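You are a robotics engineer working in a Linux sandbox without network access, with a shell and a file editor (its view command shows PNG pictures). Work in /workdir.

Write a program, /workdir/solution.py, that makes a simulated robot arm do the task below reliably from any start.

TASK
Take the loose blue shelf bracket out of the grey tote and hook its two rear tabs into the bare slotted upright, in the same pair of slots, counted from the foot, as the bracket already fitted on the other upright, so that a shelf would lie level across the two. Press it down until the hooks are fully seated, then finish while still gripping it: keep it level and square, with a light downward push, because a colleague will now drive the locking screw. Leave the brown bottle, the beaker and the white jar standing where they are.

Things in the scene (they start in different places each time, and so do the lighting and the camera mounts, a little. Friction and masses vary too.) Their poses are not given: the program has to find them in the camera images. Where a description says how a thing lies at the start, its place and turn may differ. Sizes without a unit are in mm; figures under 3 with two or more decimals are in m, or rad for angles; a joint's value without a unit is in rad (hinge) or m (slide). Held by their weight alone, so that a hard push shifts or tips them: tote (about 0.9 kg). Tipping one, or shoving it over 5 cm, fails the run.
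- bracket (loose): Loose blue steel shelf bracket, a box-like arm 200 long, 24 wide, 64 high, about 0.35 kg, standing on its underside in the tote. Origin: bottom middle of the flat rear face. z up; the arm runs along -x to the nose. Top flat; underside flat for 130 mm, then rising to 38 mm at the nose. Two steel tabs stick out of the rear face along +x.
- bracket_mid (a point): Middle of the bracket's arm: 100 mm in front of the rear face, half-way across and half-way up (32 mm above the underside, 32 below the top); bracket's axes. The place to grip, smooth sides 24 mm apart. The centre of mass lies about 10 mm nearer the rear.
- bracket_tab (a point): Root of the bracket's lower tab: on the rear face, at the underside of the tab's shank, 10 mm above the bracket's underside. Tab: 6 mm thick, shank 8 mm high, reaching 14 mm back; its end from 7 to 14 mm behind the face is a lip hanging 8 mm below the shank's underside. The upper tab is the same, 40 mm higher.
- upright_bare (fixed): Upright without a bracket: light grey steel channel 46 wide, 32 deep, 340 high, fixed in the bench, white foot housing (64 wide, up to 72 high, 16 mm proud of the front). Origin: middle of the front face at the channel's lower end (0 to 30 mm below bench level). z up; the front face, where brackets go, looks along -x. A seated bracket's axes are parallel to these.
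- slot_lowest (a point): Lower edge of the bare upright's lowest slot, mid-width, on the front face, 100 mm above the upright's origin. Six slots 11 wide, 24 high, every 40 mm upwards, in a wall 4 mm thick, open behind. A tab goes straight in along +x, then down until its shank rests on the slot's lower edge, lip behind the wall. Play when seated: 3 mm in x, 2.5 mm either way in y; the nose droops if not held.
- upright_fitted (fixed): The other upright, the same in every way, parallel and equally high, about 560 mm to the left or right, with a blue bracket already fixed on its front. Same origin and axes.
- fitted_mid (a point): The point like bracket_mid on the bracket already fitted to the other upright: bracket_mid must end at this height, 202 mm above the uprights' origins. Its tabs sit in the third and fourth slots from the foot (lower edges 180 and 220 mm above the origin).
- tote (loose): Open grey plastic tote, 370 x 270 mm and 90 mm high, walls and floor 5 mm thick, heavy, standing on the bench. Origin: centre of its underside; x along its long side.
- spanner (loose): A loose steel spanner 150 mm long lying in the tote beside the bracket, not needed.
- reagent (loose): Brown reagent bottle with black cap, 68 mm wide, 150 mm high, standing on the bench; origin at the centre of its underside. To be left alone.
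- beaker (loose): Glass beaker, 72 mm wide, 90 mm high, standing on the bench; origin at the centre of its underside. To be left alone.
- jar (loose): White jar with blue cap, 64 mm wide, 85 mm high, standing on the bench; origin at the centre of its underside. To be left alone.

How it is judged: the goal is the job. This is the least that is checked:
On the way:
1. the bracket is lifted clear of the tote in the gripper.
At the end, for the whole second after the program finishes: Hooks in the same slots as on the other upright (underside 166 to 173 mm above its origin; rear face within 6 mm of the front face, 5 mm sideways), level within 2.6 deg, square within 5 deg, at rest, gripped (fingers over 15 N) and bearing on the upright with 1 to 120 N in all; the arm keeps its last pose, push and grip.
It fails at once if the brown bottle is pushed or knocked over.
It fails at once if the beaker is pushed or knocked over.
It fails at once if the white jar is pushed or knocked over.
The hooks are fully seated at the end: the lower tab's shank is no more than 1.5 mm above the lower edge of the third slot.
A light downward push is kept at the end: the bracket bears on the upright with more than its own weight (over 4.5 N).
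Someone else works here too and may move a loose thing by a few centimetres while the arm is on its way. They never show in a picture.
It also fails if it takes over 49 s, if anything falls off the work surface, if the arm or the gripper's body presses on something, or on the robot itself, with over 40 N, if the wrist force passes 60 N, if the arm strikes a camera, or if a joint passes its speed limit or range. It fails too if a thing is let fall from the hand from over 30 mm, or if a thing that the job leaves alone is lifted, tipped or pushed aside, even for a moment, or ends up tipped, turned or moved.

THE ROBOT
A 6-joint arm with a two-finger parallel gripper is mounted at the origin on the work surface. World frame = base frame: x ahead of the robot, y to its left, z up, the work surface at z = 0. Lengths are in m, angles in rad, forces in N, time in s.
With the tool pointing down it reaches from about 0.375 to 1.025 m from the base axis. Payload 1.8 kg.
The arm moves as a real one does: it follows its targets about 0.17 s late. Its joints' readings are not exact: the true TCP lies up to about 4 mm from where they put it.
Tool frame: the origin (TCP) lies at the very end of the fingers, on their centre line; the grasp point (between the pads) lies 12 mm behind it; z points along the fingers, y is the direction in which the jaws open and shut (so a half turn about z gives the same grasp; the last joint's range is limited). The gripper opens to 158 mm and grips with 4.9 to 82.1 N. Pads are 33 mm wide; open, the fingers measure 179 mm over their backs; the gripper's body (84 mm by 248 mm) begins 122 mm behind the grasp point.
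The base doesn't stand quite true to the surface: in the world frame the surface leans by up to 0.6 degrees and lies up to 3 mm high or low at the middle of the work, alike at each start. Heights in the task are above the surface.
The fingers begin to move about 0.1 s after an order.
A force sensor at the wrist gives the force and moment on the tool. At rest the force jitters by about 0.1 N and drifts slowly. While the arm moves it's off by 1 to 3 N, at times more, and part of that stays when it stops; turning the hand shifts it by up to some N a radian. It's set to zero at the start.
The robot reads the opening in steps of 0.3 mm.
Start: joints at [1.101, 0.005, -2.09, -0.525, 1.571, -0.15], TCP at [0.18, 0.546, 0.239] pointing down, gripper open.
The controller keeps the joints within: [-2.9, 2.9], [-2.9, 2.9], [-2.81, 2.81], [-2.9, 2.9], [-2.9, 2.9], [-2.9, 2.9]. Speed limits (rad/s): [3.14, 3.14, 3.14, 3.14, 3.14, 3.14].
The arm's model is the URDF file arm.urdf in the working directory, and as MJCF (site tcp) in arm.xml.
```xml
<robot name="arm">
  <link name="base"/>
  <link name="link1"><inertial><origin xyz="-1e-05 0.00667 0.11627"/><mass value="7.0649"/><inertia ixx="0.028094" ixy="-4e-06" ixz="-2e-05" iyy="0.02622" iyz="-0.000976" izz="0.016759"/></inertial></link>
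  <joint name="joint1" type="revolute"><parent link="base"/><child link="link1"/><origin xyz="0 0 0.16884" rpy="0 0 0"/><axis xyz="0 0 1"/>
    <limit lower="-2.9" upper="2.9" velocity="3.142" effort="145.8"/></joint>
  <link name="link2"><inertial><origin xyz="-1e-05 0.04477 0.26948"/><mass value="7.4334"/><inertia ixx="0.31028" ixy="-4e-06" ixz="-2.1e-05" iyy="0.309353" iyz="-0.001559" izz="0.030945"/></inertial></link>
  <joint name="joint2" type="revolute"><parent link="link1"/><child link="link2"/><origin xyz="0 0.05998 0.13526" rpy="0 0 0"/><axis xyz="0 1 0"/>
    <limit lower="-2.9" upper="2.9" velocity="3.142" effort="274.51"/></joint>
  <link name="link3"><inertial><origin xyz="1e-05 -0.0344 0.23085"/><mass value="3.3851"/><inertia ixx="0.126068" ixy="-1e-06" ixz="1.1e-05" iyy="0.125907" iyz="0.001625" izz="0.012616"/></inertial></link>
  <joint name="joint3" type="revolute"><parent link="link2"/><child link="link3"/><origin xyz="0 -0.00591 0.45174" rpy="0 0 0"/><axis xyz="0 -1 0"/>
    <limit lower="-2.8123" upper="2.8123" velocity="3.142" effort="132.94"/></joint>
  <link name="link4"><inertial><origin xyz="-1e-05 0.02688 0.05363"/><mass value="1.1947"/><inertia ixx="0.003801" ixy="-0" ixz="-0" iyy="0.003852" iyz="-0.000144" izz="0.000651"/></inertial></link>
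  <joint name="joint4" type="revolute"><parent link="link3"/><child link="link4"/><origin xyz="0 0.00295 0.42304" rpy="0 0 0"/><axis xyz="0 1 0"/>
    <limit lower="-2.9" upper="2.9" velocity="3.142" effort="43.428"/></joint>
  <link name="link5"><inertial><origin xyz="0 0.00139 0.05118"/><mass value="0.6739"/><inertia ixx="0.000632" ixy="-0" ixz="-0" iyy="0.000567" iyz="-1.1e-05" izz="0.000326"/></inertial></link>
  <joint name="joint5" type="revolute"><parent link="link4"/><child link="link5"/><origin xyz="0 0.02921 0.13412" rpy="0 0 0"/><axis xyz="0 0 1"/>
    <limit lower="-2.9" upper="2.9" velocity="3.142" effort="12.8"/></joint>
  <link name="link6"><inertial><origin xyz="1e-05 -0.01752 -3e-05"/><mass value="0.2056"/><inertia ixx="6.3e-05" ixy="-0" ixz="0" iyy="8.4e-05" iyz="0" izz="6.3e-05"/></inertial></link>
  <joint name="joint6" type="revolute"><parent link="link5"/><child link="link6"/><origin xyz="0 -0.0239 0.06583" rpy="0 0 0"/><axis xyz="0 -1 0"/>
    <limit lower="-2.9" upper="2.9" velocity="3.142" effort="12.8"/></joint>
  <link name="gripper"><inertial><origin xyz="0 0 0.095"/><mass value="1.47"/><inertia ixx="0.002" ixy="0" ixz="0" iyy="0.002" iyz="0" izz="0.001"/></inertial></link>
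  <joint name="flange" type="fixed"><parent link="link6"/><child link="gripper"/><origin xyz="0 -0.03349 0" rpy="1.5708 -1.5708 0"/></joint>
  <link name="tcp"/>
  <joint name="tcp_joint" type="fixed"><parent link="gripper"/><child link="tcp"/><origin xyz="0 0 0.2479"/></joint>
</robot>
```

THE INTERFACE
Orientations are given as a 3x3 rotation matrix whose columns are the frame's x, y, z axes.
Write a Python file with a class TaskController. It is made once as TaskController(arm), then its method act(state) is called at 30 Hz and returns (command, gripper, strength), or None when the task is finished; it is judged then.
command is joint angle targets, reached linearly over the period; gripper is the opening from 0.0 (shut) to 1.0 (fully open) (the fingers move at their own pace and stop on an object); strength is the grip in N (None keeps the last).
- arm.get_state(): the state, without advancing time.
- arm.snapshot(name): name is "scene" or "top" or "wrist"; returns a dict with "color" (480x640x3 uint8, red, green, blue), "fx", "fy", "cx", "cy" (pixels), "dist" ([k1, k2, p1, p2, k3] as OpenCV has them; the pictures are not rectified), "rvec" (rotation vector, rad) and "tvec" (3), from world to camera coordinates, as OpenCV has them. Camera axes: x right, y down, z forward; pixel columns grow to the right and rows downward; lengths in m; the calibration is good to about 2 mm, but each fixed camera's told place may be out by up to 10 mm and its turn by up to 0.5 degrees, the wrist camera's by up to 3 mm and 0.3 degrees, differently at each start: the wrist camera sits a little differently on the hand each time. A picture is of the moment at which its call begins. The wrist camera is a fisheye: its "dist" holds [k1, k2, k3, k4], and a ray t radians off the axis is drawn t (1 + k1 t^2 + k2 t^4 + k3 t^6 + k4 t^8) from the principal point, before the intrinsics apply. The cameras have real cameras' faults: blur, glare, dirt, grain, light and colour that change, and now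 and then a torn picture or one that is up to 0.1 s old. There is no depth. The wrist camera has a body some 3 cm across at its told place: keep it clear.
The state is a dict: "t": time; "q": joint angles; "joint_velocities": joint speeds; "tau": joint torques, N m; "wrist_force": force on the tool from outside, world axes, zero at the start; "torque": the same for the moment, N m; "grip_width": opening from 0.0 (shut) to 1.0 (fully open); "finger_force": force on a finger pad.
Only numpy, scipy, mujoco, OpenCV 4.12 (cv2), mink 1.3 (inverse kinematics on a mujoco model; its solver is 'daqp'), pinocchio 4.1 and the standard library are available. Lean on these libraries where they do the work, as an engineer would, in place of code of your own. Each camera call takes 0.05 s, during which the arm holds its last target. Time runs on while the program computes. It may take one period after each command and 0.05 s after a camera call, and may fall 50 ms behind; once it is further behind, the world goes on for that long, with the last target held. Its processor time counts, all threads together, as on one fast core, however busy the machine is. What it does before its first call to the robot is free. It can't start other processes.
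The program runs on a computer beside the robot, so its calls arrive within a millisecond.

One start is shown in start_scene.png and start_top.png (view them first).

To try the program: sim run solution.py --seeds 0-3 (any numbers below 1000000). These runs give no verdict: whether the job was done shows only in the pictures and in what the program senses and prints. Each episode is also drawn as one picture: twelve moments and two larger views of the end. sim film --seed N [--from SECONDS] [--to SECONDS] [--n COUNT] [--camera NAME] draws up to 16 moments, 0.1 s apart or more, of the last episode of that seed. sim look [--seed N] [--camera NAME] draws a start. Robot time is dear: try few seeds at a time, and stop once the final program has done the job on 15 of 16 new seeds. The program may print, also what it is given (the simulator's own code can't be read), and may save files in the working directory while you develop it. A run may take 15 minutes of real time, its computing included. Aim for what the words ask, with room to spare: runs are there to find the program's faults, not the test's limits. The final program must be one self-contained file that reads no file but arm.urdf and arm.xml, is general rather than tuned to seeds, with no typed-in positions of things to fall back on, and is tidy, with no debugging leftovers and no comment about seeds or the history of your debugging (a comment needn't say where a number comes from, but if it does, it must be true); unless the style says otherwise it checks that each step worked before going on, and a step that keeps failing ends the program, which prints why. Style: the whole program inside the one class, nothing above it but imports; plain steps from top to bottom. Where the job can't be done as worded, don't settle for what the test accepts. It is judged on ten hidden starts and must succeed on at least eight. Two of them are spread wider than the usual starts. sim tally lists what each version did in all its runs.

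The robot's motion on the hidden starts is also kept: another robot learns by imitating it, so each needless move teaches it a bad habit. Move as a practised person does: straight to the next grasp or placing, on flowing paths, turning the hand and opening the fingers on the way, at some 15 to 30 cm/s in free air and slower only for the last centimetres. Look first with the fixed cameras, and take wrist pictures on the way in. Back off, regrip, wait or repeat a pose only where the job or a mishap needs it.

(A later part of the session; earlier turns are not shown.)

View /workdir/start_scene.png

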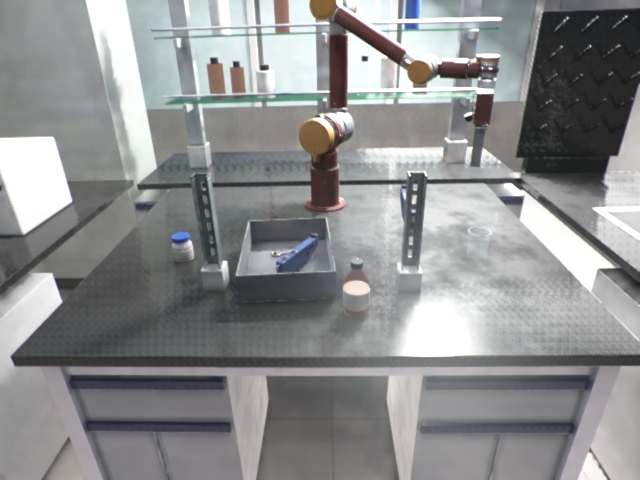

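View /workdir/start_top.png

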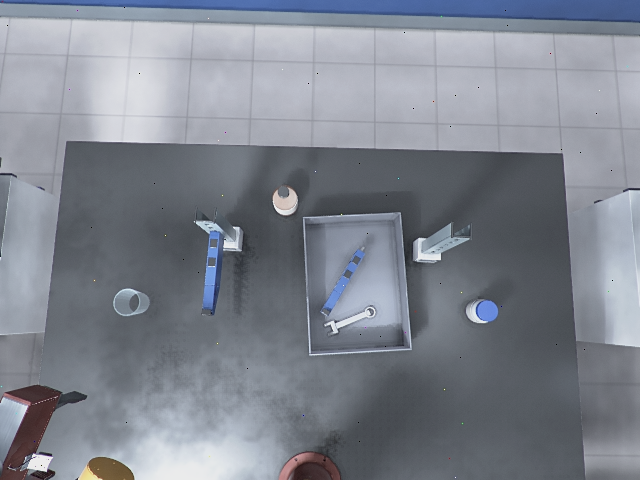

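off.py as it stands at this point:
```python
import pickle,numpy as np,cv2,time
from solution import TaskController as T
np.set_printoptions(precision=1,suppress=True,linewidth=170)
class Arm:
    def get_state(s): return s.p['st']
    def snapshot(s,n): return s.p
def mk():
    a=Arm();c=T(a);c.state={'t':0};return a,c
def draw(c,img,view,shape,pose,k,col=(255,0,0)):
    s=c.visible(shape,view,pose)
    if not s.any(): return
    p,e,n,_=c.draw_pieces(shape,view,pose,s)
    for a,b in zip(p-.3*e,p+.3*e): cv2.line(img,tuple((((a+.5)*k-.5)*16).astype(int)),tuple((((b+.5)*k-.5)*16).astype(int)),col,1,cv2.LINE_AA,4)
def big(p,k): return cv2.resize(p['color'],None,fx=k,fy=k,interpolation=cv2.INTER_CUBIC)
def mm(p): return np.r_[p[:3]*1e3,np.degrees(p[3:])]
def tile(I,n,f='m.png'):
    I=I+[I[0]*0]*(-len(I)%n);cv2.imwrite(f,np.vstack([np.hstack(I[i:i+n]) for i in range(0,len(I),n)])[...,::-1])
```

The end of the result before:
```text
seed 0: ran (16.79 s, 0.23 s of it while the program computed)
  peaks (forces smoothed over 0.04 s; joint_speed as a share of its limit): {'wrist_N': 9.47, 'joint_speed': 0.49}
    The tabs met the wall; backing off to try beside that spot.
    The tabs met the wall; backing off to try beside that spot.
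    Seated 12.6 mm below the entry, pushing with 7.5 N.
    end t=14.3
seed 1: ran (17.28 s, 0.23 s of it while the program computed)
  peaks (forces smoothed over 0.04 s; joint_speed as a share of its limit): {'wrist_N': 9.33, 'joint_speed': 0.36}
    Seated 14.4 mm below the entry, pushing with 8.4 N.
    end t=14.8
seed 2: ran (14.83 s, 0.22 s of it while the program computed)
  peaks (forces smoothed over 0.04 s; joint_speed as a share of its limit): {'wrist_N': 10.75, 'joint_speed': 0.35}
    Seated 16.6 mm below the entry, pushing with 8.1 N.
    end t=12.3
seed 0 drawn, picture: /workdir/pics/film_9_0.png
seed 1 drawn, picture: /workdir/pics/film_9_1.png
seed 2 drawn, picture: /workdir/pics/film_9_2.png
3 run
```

```bash
cd /workdir; cat > tl.py <<'E'
from off import *
import sys
L,P=pickle.load(open(f'data/run{sys.argv[1]}.pkl','rb'));a,c=mk();U=L[-1]['bare'];R=c.rotation(U);h=L[-1]['held']
for l in L[::int(sys.argv[3])]:
    if l['phase'] not in sys.argv[2]: continue
    f=lambda p:mm(c.compose(c.inverse(U),c.compose(p,h)))
    print('%.2f'%l['st']['t'],l['phase'],f(l['target'])[:3],f(l['hand']),l['st']['wrist_force']@R,l['st']['torque']@R*10)
E
cat > rp.py <<'E'
from off import *
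import sys
L,P=pickle.load(open(f'data/run{sys.argv[1]}.pkl','rb'));a,c=mk();a.p=P[0];list(c.survey());print(mm(c.bracket),mm(c.bare.pose),mm(c.fitted.pose))
o=c.fit_shape;I=[]
def fs(shape,view,g,s):
    f=o(shape,view,g,s)
    if f:
        n='br' if shape is c.bracket_shape else 'BARE' if shape is c.bare_shape else 'fit'
        if n not in S or f.support>S[n].support: S[n]=f;f.shape=shape
    return f
c.fit_shape=fs
for p in P:
    if p['name']!='wrist': continue
    a.p=p;im=big(p,1);S={};c.state=p['st'];c.hand=c.hand_pose(p['st']['q'])
    if p['label']=='pick': c.watch_tote()
    elif p['label']!='grip': c.watch_upright()
    if p['label'] in('grip','after'): c.measure_hold();print('held',mm(c.held))
    v=c.take_picture('wrist')
    print('%.2f'%p['st']['t'],p['label'],(v.velocity*100).round().astype(int),mm(c.bare.pose)[:3],*['%s %.2f %s'%(n,f.support,mm(f.pose)[[0,1,2,5]]) for n,f in S.items()])
    for f in S.values(): draw(c,im,v,f.shape,f.pose,1)
    I.append(cv2.resize(im[:390],None,fx=.6,fy=.6,interpolation=cv2.INTER_AREA))
tile(I,5)
E
python3 rp.py 2;python3 rp.py 0; python3 tl.py 0 insert,seat,after 3
```

View /workdir/m.png

View /workdir/pics/film_9_0.png

```text
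[627.5   3.4   5.    0.    0.   18. ] [626.4 317.8  -8.1   0.   -0.3  -6.3] [ 563.5 -241.1  -12.3    0.2   -0.2   -6.3]
0.60 pick [  6 -10   4] [626.4 317.8  -8.1]
0.88 pick [ 13 -20   9] [626.4 317.8  -8.1]
1.17 pick [ 14 -22  10] [613.4 309.2  -9.8] BARE 0.61 [612.2 309.8  -8.3  -6.5]
1.45 pick [ 14 -23   6] [612.6 308.9  -8.7] BARE 0.50 [611.2 308.9  -5.6  -6.8]
1.73 pick [ 14 -23   2] [612.  308.1  -7.9] BARE 0.50 [611.2 306.9  -4.5  -6.8] br 0.66 [617.2  -5.5   0.3  14.8]
2.02 pick [ 11 -25   0] [612.  308.1  -7.9] BARE 0.14 [597.2 329.7  -7.9  -6.5] br 0.70 [617.8  -6.7  -2.   14.8]
2.30 pick [  9 -24  -5] [612.  308.1  -7.9] fit 0.49 [ 546.2 -237.3   -7.4   -6.5] br 0.68 [618.   -6.8  -3.6  15. ]
2.58 pick [ 15 -22   0] [612.  308.1  -7.9] BARE 0.07 [608.  309.1  -8.4  -6.6] fit 0.54 [ 547.4 -238.1   -7.3   -6.5] br 0.59 [618.1  -4.9  -0.4  15.1]
2.87 pick [ 12 -17 -11] [612.9 307.3  -7.5] BARE 0.61 [613.1 304.   -3.8  -7.2] fit 0.65 [ 548.1 -236.7   -2.2   -6.3] br 0.32 [618.4  -5.   -0.7  14.9]
3.15 pick [  4  -6 -25] [613.9 307.   -8.6] BARE 0.76 [613.9 307.1  -9.3  -6.6] fit 0.82 [ 549.  -239.8   -7.9   -6.5] br 0.69 [618.5  -4.   -3.9  15. ]
3.43 pick [ -5   1 -36] [613.4 307.2  -8.1] BARE 0.44 [613.4 307.6  -7.5  -6.7] fit 0.84 [ 549.1 -241.7  -13.    -6.4] br 0.72 [617.7  -3.8  -4.1  15.2]
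3.72 pick [ -5   4 -28] [613.4 307.2  -8.1] fit 0.73 [ 548.9 -238.3   -7.    -6.4] br 0.83 [617.5  -3.6  -2.   15.5]
4.00 pick [ -2   2 -14] [613.4 307.2  -8.1] br 0.85 [617.5  -3.5  -1.1  15.5]
4.28 pick [-2  1 -9] [613.4 307.2  -8.1] br 0.83 [617.5  -3.6  -0.6  15.5]
held [ 97.9  -2.5 -27.4  -0.3   0.    0.2]
4.90 grip [0 0 0] [613.4 307.2  -8.1] br 0.80 [618.5  -6.    0.   15.7]
5.52 carry [ 1  1 24] [613.4 307.2  -8.1]
5.80 carry [ 4  7 27] [613.4 307.2  -8.1]
6.08 carry [-3 18 10] [613.4 307.8  -7.2] BARE 0.45 [613.1 309.2  -6.   -6.7]
6.37 carry [-6 28  2] [613.  307.7  -6.8] BARE 0.48 [611.9 308.1  -3.8  -7. ]
6.65 carry [-9 28  0] [613.  307.7  -6.8] BARE 0.32 [610.4 311.2  -8.1  -6.4]
6.93 carry [-6 27  0] [613.  307.7  -6.8] BARE 0.28 [609.5 312.5  -8.6  -6.6]
7.22 carry [ 0 17  0] [612.1 308.3  -7. ] BARE 0.46 [609.7 312.1 -11.3  -6.9]
7.50 carry [11  5  2] [612.1 308.3  -7. ] BARE 0.32 [610.6 311.1  -7.1  -6.7]
8.02 carry [ 2 -1  0] [612.1 308.3  -7. ] BARE 0.34 [610.3 311.1 -10.7  -6.8]
8.10 carry [ 1 -1  0] [612.1 308.3  -7. ] BARE 0.35 [610.5 311.3  -7.4  -6.8]
8.18 carry [1 0 0] [612.1 308.3  -7. ] BARE 0.34 [610.6 311.3  -7.2  -6.7]
8.27 carry [0 0 0] [612.1 308.3  -7. ] BARE 0.38 [610.6 311.4  -6.8  -6.8]
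8.35 carry [0 0 0] [610.7 311.2  -8.3] BARE 0.57 [610.6 311.4  -8.2  -6.8]
held [ 97.9  -2.5 -27.4  -0.3   0.    0.2]
13.43 after [0 0 0] [610.8 311.5  -8.4] BARE 0.52 [610.4 311.7  -8.2  -6.7] br 0.54 [610.3 311.9 156.5  -6.9]
[654.   62.4   5.    0.    0.   24. ] [651.  266.9 -29.3  -0.3   0.1  -8.2] [ 571.7 -287.4  -27.9   -0.2    0.1   -8.2]
0.61 pick [ 7 -9  4] [651.  266.9 -29.3]
0.89 pick [ 14 -19   9] [651.  266.9 -29.3]
1.18 pick [ 16 -21  10] [651.  266.9 -29.3] BARE 0.03 [652.  251.4 -20.   -8.2]
1.46 pick [ 16 -21   6] [651.  266.9 -29.3] BARE 0.33 [620.6 270.6 -44.2  -8.3]
1.74 pick [ 16 -22   2] [651.  266.9 -29.3] BARE 0.23 [632.9 263.2 -23.   -8.5] br 0.33 [640.5  65.9  -1.5  26.8]
2.02 pick [ 13 -22  -2] [651.  266.9 -29.3] BARE 0.31 [640.3 260.1   2.   -8.2] br 0.31 [644.5  62.2  -6.2  26.2]
2.31 pick [ 17 -21   0] [651.  266.9 -29.3] BARE 0.32 [629.8 257.8 -32.2  -8.2] br 0.26 [643.9  62.2  -4.7  26.1]
2.59 pick [ 18 -20  -1] [651.  266.9 -29.3] BARE 0.32 [634.  252.8 -30.5  -8.2] br 0.06 [644.3  63.9   4.2  25.6]
2.88 pick [ 11 -14 -15] [641.3 278.4 -11.3] BARE 0.58 [640.7 278.1  -7.5  -8.4] br 0.22 [644.4  63.7   4.4  25.6]
3.16 pick [  1  -5 -30] [638.9 259.7 -23.5] BARE 0.64 [638.9 260.1 -23.3  -8.2] br 0.55 [642.5  64.4  -2.8  26.2]
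3.44 pick [ -9   0 -37] [638.7 259.9 -24.2] BARE 0.49 [638.4 260.3 -26.3  -8.2] br 0.62 [641.2  64.5  -0.6  26.8]
3.73 pick [ -6   0 -24] [639.  260.6 -26.7] BARE 0.52 [639.  261.3 -28.7  -8.1] br 0.65 [641.8  64.1  -0.5  26.7]
4.01 pick [ -2   0 -12] [639.4 260.9 -28. ] BARE 0.51 [639.6 261.1 -28.8  -8. ] br 0.75 [642.2  64.   -0.2  26.6]
held [ 98.1  -2.5 -25.3   0.   -0.    0.2]
4.79 grip [0 0 0] [639.4 260.9 -28. ] br 0.66 [643.6  62.    2.   26.9]
5.41 carry [ 1  0 24] [639.4 261.  -27.3] BARE 0.53 [639.7 262.  -26.1  -8. ]
5.69 carry [ 3  8 26] [639.1 261.8 -27.4] BARE 0.49 [639.6 264.4 -25.4  -8.1]
5.97 carry [-4 19  9] [639.2 262.1 -26.9] BARE 0.50 [638.6 263.5 -24.4  -8.1]
6.26 carry [-12  29  -3] [639.2 262.1 -26.9] BARE 0.32 [636.9 263.  -22.6  -8.5]
6.54 carry [-9 29  0] [639.2 262.1 -26.9] BARE 0.38 [636.5 267.1 -28.6  -7.9]
6.83 carry [-3 17 -2] [639.2 262.1 -26.9] BARE 0.22 [634.  264.7 -23.9  -8.1]
7.11 carry [11  5  2] [639.2 262.1 -26.9] BARE 0.17 [637.5 265.  -25.3  -8.1]
7.62 carry [ 2 -1  0] [639.2 262.1 -26.9] BARE 0.28 [636.7 265.1 -31.3  -8.2]
7.71 carry [ 1 -1  0] [639.2 262.1 -26.9] BARE 0.28 [637.1 265.2 -26.6  -8.2]
7.79 carry [ 0 -1  0] [639.2 262.1 -26.9] BARE 0.28 [636.8 265.2 -27.4  -8.2]
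7.88 carry [ 0 -1  0] [639.2 262.4 -27.2] BARE 0.54 [637.  265.2 -32.5  -8.3]
held [ 98.1  -2.5 -25.3   0.   -0.    0.2]
15.39 after [0 0 0] [637.6 264.9 -30. ] BARE 0.59 [636.  265.4 -26.6  -8.1] br 0.53 [636.8 262.9 136.   -8.2]
7.88 insert [-20.7  -0.3 182.2] [-21.7   0.5 183.    0.1  -0.1   0. ] [ 3.3 -2.6 -4.2] [-1.4 -0.9 -0.5]
8.03 insert [-18.6  -0.1 182.1] [-21.7  -0.2 182.4   0.1  -0.    0. ] [ 2.8 -3.3 -4.3] [-1.9 -0.2 -0.4]
8.12 insert [-17.2  -0.  182. ] [-20.   -0.1 182.4   0.1  -0.   -0. ] [ 3.1 -3.  -4.1] [-1.6 -0.9 -0.4]
8.22 insert [-15.8  -0.  182. ] [-18.3  -0.  182.3   0.   -0.   -0. ] [ 3.2 -3.  -3.9] [-1.3 -0.9 -0.5]
8.32 insert [-14.4  -0.  182. ] [-17.   -0.1 182.    0.   -0.   -0. ] [ 3.2 -3.6 -4. ] [-1.4 -0.9 -0.5]
8.43 insert [-13.  -0. 182.] [-15.7  -0.  181.9   0.    0.   -0. ] [ 1.9 -3.8 -3.2] [-3.   3.5 -0.6]
8.53 insert [-16.7  -0.  182. ] [-15.8   0.5 180.8   0.    0.2   0. ] [-0.9 -3.  -3.6] [-1.8  8.5 -0.6]
8.62 insert [-20.  -0. 182.] [-15.6   0.6 180.2   0.    0.3   0.1] [-0.5 -3.2 -4.4] [-0.9  8.9  0. ]
8.72 insert [-21.7  -0.  182. ] [-15.7   0.4 180.4   0.    0.2   0.1] [ 1.2 -1.3 -4.6] [1.7 5.8 0.3]
8.82 insert [-21.7  -0.  182. ] [-16.   -3.1 181.6  -0.3  -0.   -0.2] [ 3.7 -3.9 -4.3] [-3.  -1.7 -0.4]
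8.93 insert [-21.7  -0.  182. ] [-18.3  -3.3 181.5  -0.2   0.1  -0.2] [ 2.4 -2.8 -3.9] [-0.7  0.  -0.5]
9.03 insert [-21.7  -0.  182. ] [-19.4  -3.7 181.3  -0.2   0.1  -0.2] [ 3.3 -3.5 -4. ] [-1.7 -0.9 -0.4]
9.12 insert [-21.7  -0.  184.6] [-20.5  -2.7 181.4  -0.2   0.1  -0.1] [ 3.1 -3.1 -4. ] [-1.7 -0.7 -0.4]
9.22 insert [-21.7  -0.  186.2] [-20.9  -1.7 182.3  -0.1   0.   -0.1] [ 3.  -3.4 -5.1] [-1.6 -0.6 -0.3]
9.32 insert [-20.8  -0.  186.7] [-20.7  -0.4 185.    0.   -0.2  -0. ] [ 3.4 -2.8 -3.8] [-1.2 -1.  -0.4]
9.43 insert [-19.3  -0.  186.9] [-21.2  -0.2 185.9   0.1  -0.2  -0. ] [ 3.4 -2.6 -3.1] [-1.  -1.  -0.4]
9.53 insert [-17.9  -0.  187. ] [-22.4  -0.9 184.5  -0.1   0.1  -0. ] [ 3.  -3.3 -5.6] [-1.8 -0.1 -0.5]
9.62 insert [-16.5  -0.  187. ] [-20.1   0.5 187.6   0.   -0.1  -0. ] [ 4.  -2.6 -3.5] [-0.9 -1.  -0.3]
9.72 insert [-15.1  -0.  187. ] [-18.    1.4 190.    0.1  -0.3   0. ] [ 3.1 -3.3 -4.2] [-1.8 -0.9 -0.4]
9.82 insert [-13.7  -0.  187. ] [-17.2   2.5 189.9   0.2  -0.2   0.1] [ 3.4 -2.8 -4. ] [-1.  -0.7 -0.3]
9.93 insert [-12.3  -0.  187. ] [-16.6   2.7 188.4   0.1  -0.1   0.2] [ 3.2 -2.9 -4.5] [-1.4 -0.5 -0.4]
10.03 insert [-10.9  -0.  187. ] [-15.8   2.7 187.3   0.1   0.1   0.2] [ 0.4 -2.7 -4. ] [-1.1  6.4 -0.6]
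10.12 insert [-18.  -0. 187.] [-15.9   2.7 185.4   0.1   0.3   0.2] [-3.8 -2.8 -3.1] [-1.5 15.5 -0.3]
10.22 insert [-21.1  -0.  187. ] [-16.    2.5 185.    0.1   0.4   0.2] [-2.7 -2.3 -4.6] [-0.6 14.3 -0.1]
10.32 insert [-21.8  -0.  187. ] [-15.9   0.1 185.4  -0.1   0.2   0.1] [ 3.3 -3.1 -4.5] [-1.6 -0.5 -0.3]
10.43 insert [-21.8  -0.  187. ] [-18.1  -0.9 186.1  -0.    0.2  -0.1] [ 3.2 -2.5 -3.7] [-0.9 -0.5 -0.5]
10.53 insert [-21.8  -0.  180.4] [-19.6  -2.7 185.7  -0.1   0.2  -0.2] [ 3.4 -4.  -4. ] [-2.9 -1.2 -0.5]
10.62 insert [-21.8  -0.  178.2] [-20.1  -1.9 185.    0.    0.   -0.2] [ 3.3 -2.7 -4.2] [-0.5 -0.6 -0.4]
10.72 insert [-21.3  -0.  177.4] [-20.   -1.  184.1   0.1  -0.2  -0.1] [ 3.7 -3.  -3.5] [-0.9 -1.3 -0.4]
10.82 insert [-19.9  -0.  177.1] [-21.   -0.8 180.8   0.1  -0.1  -0.1] [ 3.  -3.7 -4.5] [-1.6 -0.4 -0.3]
10.93 insert [-18.5  -0.  177. ] [-20.9  -0.4 178.6   0.   -0.   -0.1] [ 3.2 -3.1 -4.4] [-1.2 -0.8 -0.4]
11.03 insert [-17.1  -0.  177. ] [-20.7  -0.4 176.9  -0.    0.1  -0.1] [ 3.4 -3.2 -3.7] [-1.4 -1.1 -0.5]
11.12 insert [-15.7  -0.  177. ] [-21.3  -0.8 174.6  -0.1   0.2  -0.1] [ 2.9 -3.3 -4.5] [-1.4 -0.7 -0.4]
11.22 insert [-14.3  -0.  177. ] [-20.2  -0.1 174.3  -0.1   0.2   0. ] [ 3.  -3.  -4.6] [-1.4 -0.4 -0.3]
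11.32 insert [-12.9  -0.  177. ] [-17.7   1.3 176.   -0.    0.1   0.1] [ 2.9 -3.2 -3.9] [-1.4 -1.2 -0.4]
11.43 insert [-11.5  -0.  177. ] [-16.1   2.4 176.6  -0.    0.    0.2] [ 3.3 -3.3 -4.6] [-1.5 -0.8 -0.2]
11.53 insert [-10.1  -0.  177. ] [-14.4   2.5 176.9   0.   -0.    0.2] [ 2.9 -3.1 -4.6] [-1.4 -0.6 -0.3]
11.62 insert [ -8.7  -0.  177. ] [-12.1   1.8 177.2   0.   -0.1   0.2] [ 3.  -3.2 -3.8] [-1.5 -0.8 -0.4]
11.72 insert [ -7.3  -0.  177. ] [-10.    1.3 177.5   0.   -0.1   0.1] [ 3.3 -3.3 -3.8] [-1.5 -0.9 -0.4]
11.82 insert [ -5.9  -0.  177. ] [ -8.1   0.8 177.7   0.1  -0.1   0. ] [ 3.1 -3.2 -3.9] [-1.6 -0.8 -0.4]
11.93 insert [ -4.5   0.  177. ] [ -6.4   0.5 177.8   0.1  -0.2   0. ] [ 3.3 -3.3 -4. ] [-1.5 -0.9 -0.5]
12.03 insert [ -3.1   0.  177. ] [ -4.7   0.5 178.    0.1  -0.2  -0. ] [ 3.2 -3.3 -4.5] [-1.7 -0.8 -0.4]
12.12 insert [ -1.7   0.  177. ] [ -3.5   0.3 177.8   0.1  -0.1  -0. ] [ 3.5 -3.2 -4. ] [-1.5 -0.8 -0.5]
12.22 insert [ -0.3   0.  177. ] [ -2.6   0.1 177.2   0.   -0.1  -0. ] [ 2.9 -2.9 -4.2] [-1.4 -0.6 -0.4]
12.32 insert [  1.1  -0.  177. ] [ -1.8   0.3 176.8   0.1   0.   -0. ] [ 1.3 -2.8 -3.7] [-1.4  3.9 -0.3]
12.43 insert [  2.5   0.  177. ] [ -1.9   0.6 175.7   0.    0.2   0.1] [-2.  -3.1 -3.5] [-2.1 11.  -0.1]
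12.53 seat [ -2.5   0.4 176.5] [ -2.    1.  174.7   0.1   0.4   0.1] [-4.5 -2.9 -3.1] [-2.  17.2 -0. ]
12.62 seat [ -2.7   0.5 175.1] [ -2.    1.  174.6   0.1   0.4   0.1] [-3.1 -2.8 -4. ] [-1.1 14.6  0.4]
12.72 seat [ -2.8   0.6 173.7] [ -2.    1.  174.7   0.1   0.4   0.1] [-3.1 -2.6 -4.1] [-1.1 14.5  0.3]
12.82 seat [ -2.8   0.6 172.3] [ -2.    0.8 174.6   0.1   0.3   0.1] [-1.1 -1.9 -3.7] [0.8 9.3 0.6]
12.93 seat [ -2.8   0.6 170.9] [ -1.9   0.5 174.3   0.1   0.2   0. ] [-1.8 -3.  -2.9] [-1.1 10.8  0.1]
13.03 seat [ -2.8   0.6 169.5] [ -1.8   0.  172.8   0.1   0.1  -0. ] [-0.9 -3.1 -3.4] [-0.3 10.1  0.5]
13.12 seat [ -2.8   0.6 168.1] [ -1.8  -0.7 171.1   0.    0.1  -0.1] [-0.7 -3.  -3.1] [-1.1  9.6  0.2]
13.22 seat [ -2.8   0.6 166.7] [ -1.8  -0.8 169.6  -0.    0.   -0.1] [-0.6 -3.2 -3.3] [-1.   9.3 -0. ]
13.32 seat [ -2.8   0.6 165.3] [ -1.8  -0.8 168.1   0.    0.   -0.1] [-0.3 -3.2 -3.4] [-0.9  9.3  0.1]
13.43 seat [ -2.8   0.6 163.9] [ -1.8  -0.8 166.7   0.    0.   -0.1] [-0.4 -2.7 -3.1] [-0.7  8.9  0.3]
13.53 seat [ -2.8   0.6 162.5] [ -1.8  -0.8 165.4  -0.   -0.   -0.1] [ 0.3 -3.1 -3.5] [-1.7  7.1 -0.3]
13.62 seat [ -2.8   0.6 161.1] [ -1.8  -0.5 164.2  -0.1  -0.1  -0.1] [ 0.8 -3.3 -3.9] [-1.9  5.1 -0.3]
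13.72 seat [ -2.8   0.6 163.4] [ -1.8  -0.2 163.6  -0.1  -0.1  -0.1] [-4.7 -5.9  2.5] [-9.2 15.4 -2.5]
13.82 seat [ -2.8   0.6 163.4] [ -1.9  -0.  163.5  -0.1  -0.2  -0.1] [-4.6 -5.8  3.1] [-9.4 15.7 -2.8]
13.93 seat [ -2.8   0.6 163.4] [ -1.9  -0.  163.4  -0.1  -0.2  -0.1] [-4.4 -5.9  3.3] [-9.6 15.1 -2.7]
14.03 seat [ -2.8   0.6 163.4] [ -1.9  -0.  163.4  -0.1  -0.2  -0.1] [-4.5 -5.9  3.2] [-9.6 14.9 -2.7]
14.12 seat [ -2.8   0.6 163.3] [ -1.9  -0.  163.4  -0.1  -0.2  -0.1] [-4.6 -5.8  3.2] [-9.5 15.1 -2.7]
14.22 seat [ -2.8   0.6 163.3] [ -1.9  -0.  163.4  -0.1  -0.2  -0.1] [-4.6 -5.7  3.2] [-9.6 15.  -2.6]
14.32 after [ -2.8   0.6 163.3] [ -1.9  -0.1 163.4  -0.1  -0.2  -0.1] [-4.4 -5.7  3.2] [-9.6 15.  -2.7]
14.43 after [ -2.8   0.6 163.3] [ -1.9  -0.  163.5  -0.1  -0.2  -0.1] [-4.5 -5.8  3.1] [-9.6 15.1 -2.7]
14.53 after [ -2.8   0.6 163.3] [ -1.9  -0.  163.4  -0.1  -0.2  -0.1] [-4.7 -5.9  3.4] [-9.6 15.  -2.7]
14.62 after [ -2.8   0.6 163.3] [ -1.9  -0.  163.4  -0.1  -0.2  -0.1] [-4.5 -6.   3.1] [-9.6 15.1 -2.8]
14.72 after [ -2.8   0.6 163.3] [ -1.9  -0.  163.5  -0.1  -0.2  -0.1] [-4.6 -5.9  3.2] [-9.6 15.1 -2.7]
14.82 after [ -2.8   0.6 163.3] [ -1.9  -0.  163.4  -0.1  -0.2  -0.1] [-4.5 -5.8  3.3] [-9.7 15.1 -2.7]
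14.93 after [ -2.8   0.6 163.3] [ -1.9  -0.1 163.4  -0.1  -0.2  -0.1] [-4.4 -5.8  3.2] [-9.6 15.1 -2.7]
15.03 after [ -2.8   0.6 163.3] [ -1.9  -0.  163.4  -0.1  -0.2  -0.1] [-4.6 -5.9  3.3] [-9.5 15.1 -2.7]
15.12 after [ -2.8   0.6 163.3] [ -1.9  -0.  163.4  -0.1  -0.2  -0.1] [-4.6 -5.8  3.3] [-9.5 15.2 -2.7]
15.22 after [ -2.8   0.6 163.3] [ -1.9  -0.  163.4  -0.1  -0.2  -0.1] [-4.6 -5.8  3.5] [-9.6 15.1 -2.8]
15.32 after [ -2.8   0.6 163.3] [ -1.9  -0.  163.4  -0.1  -0.2  -0.1] [-4.5 -5.8  3.2] [-9.7 15.2 -2.7]
```

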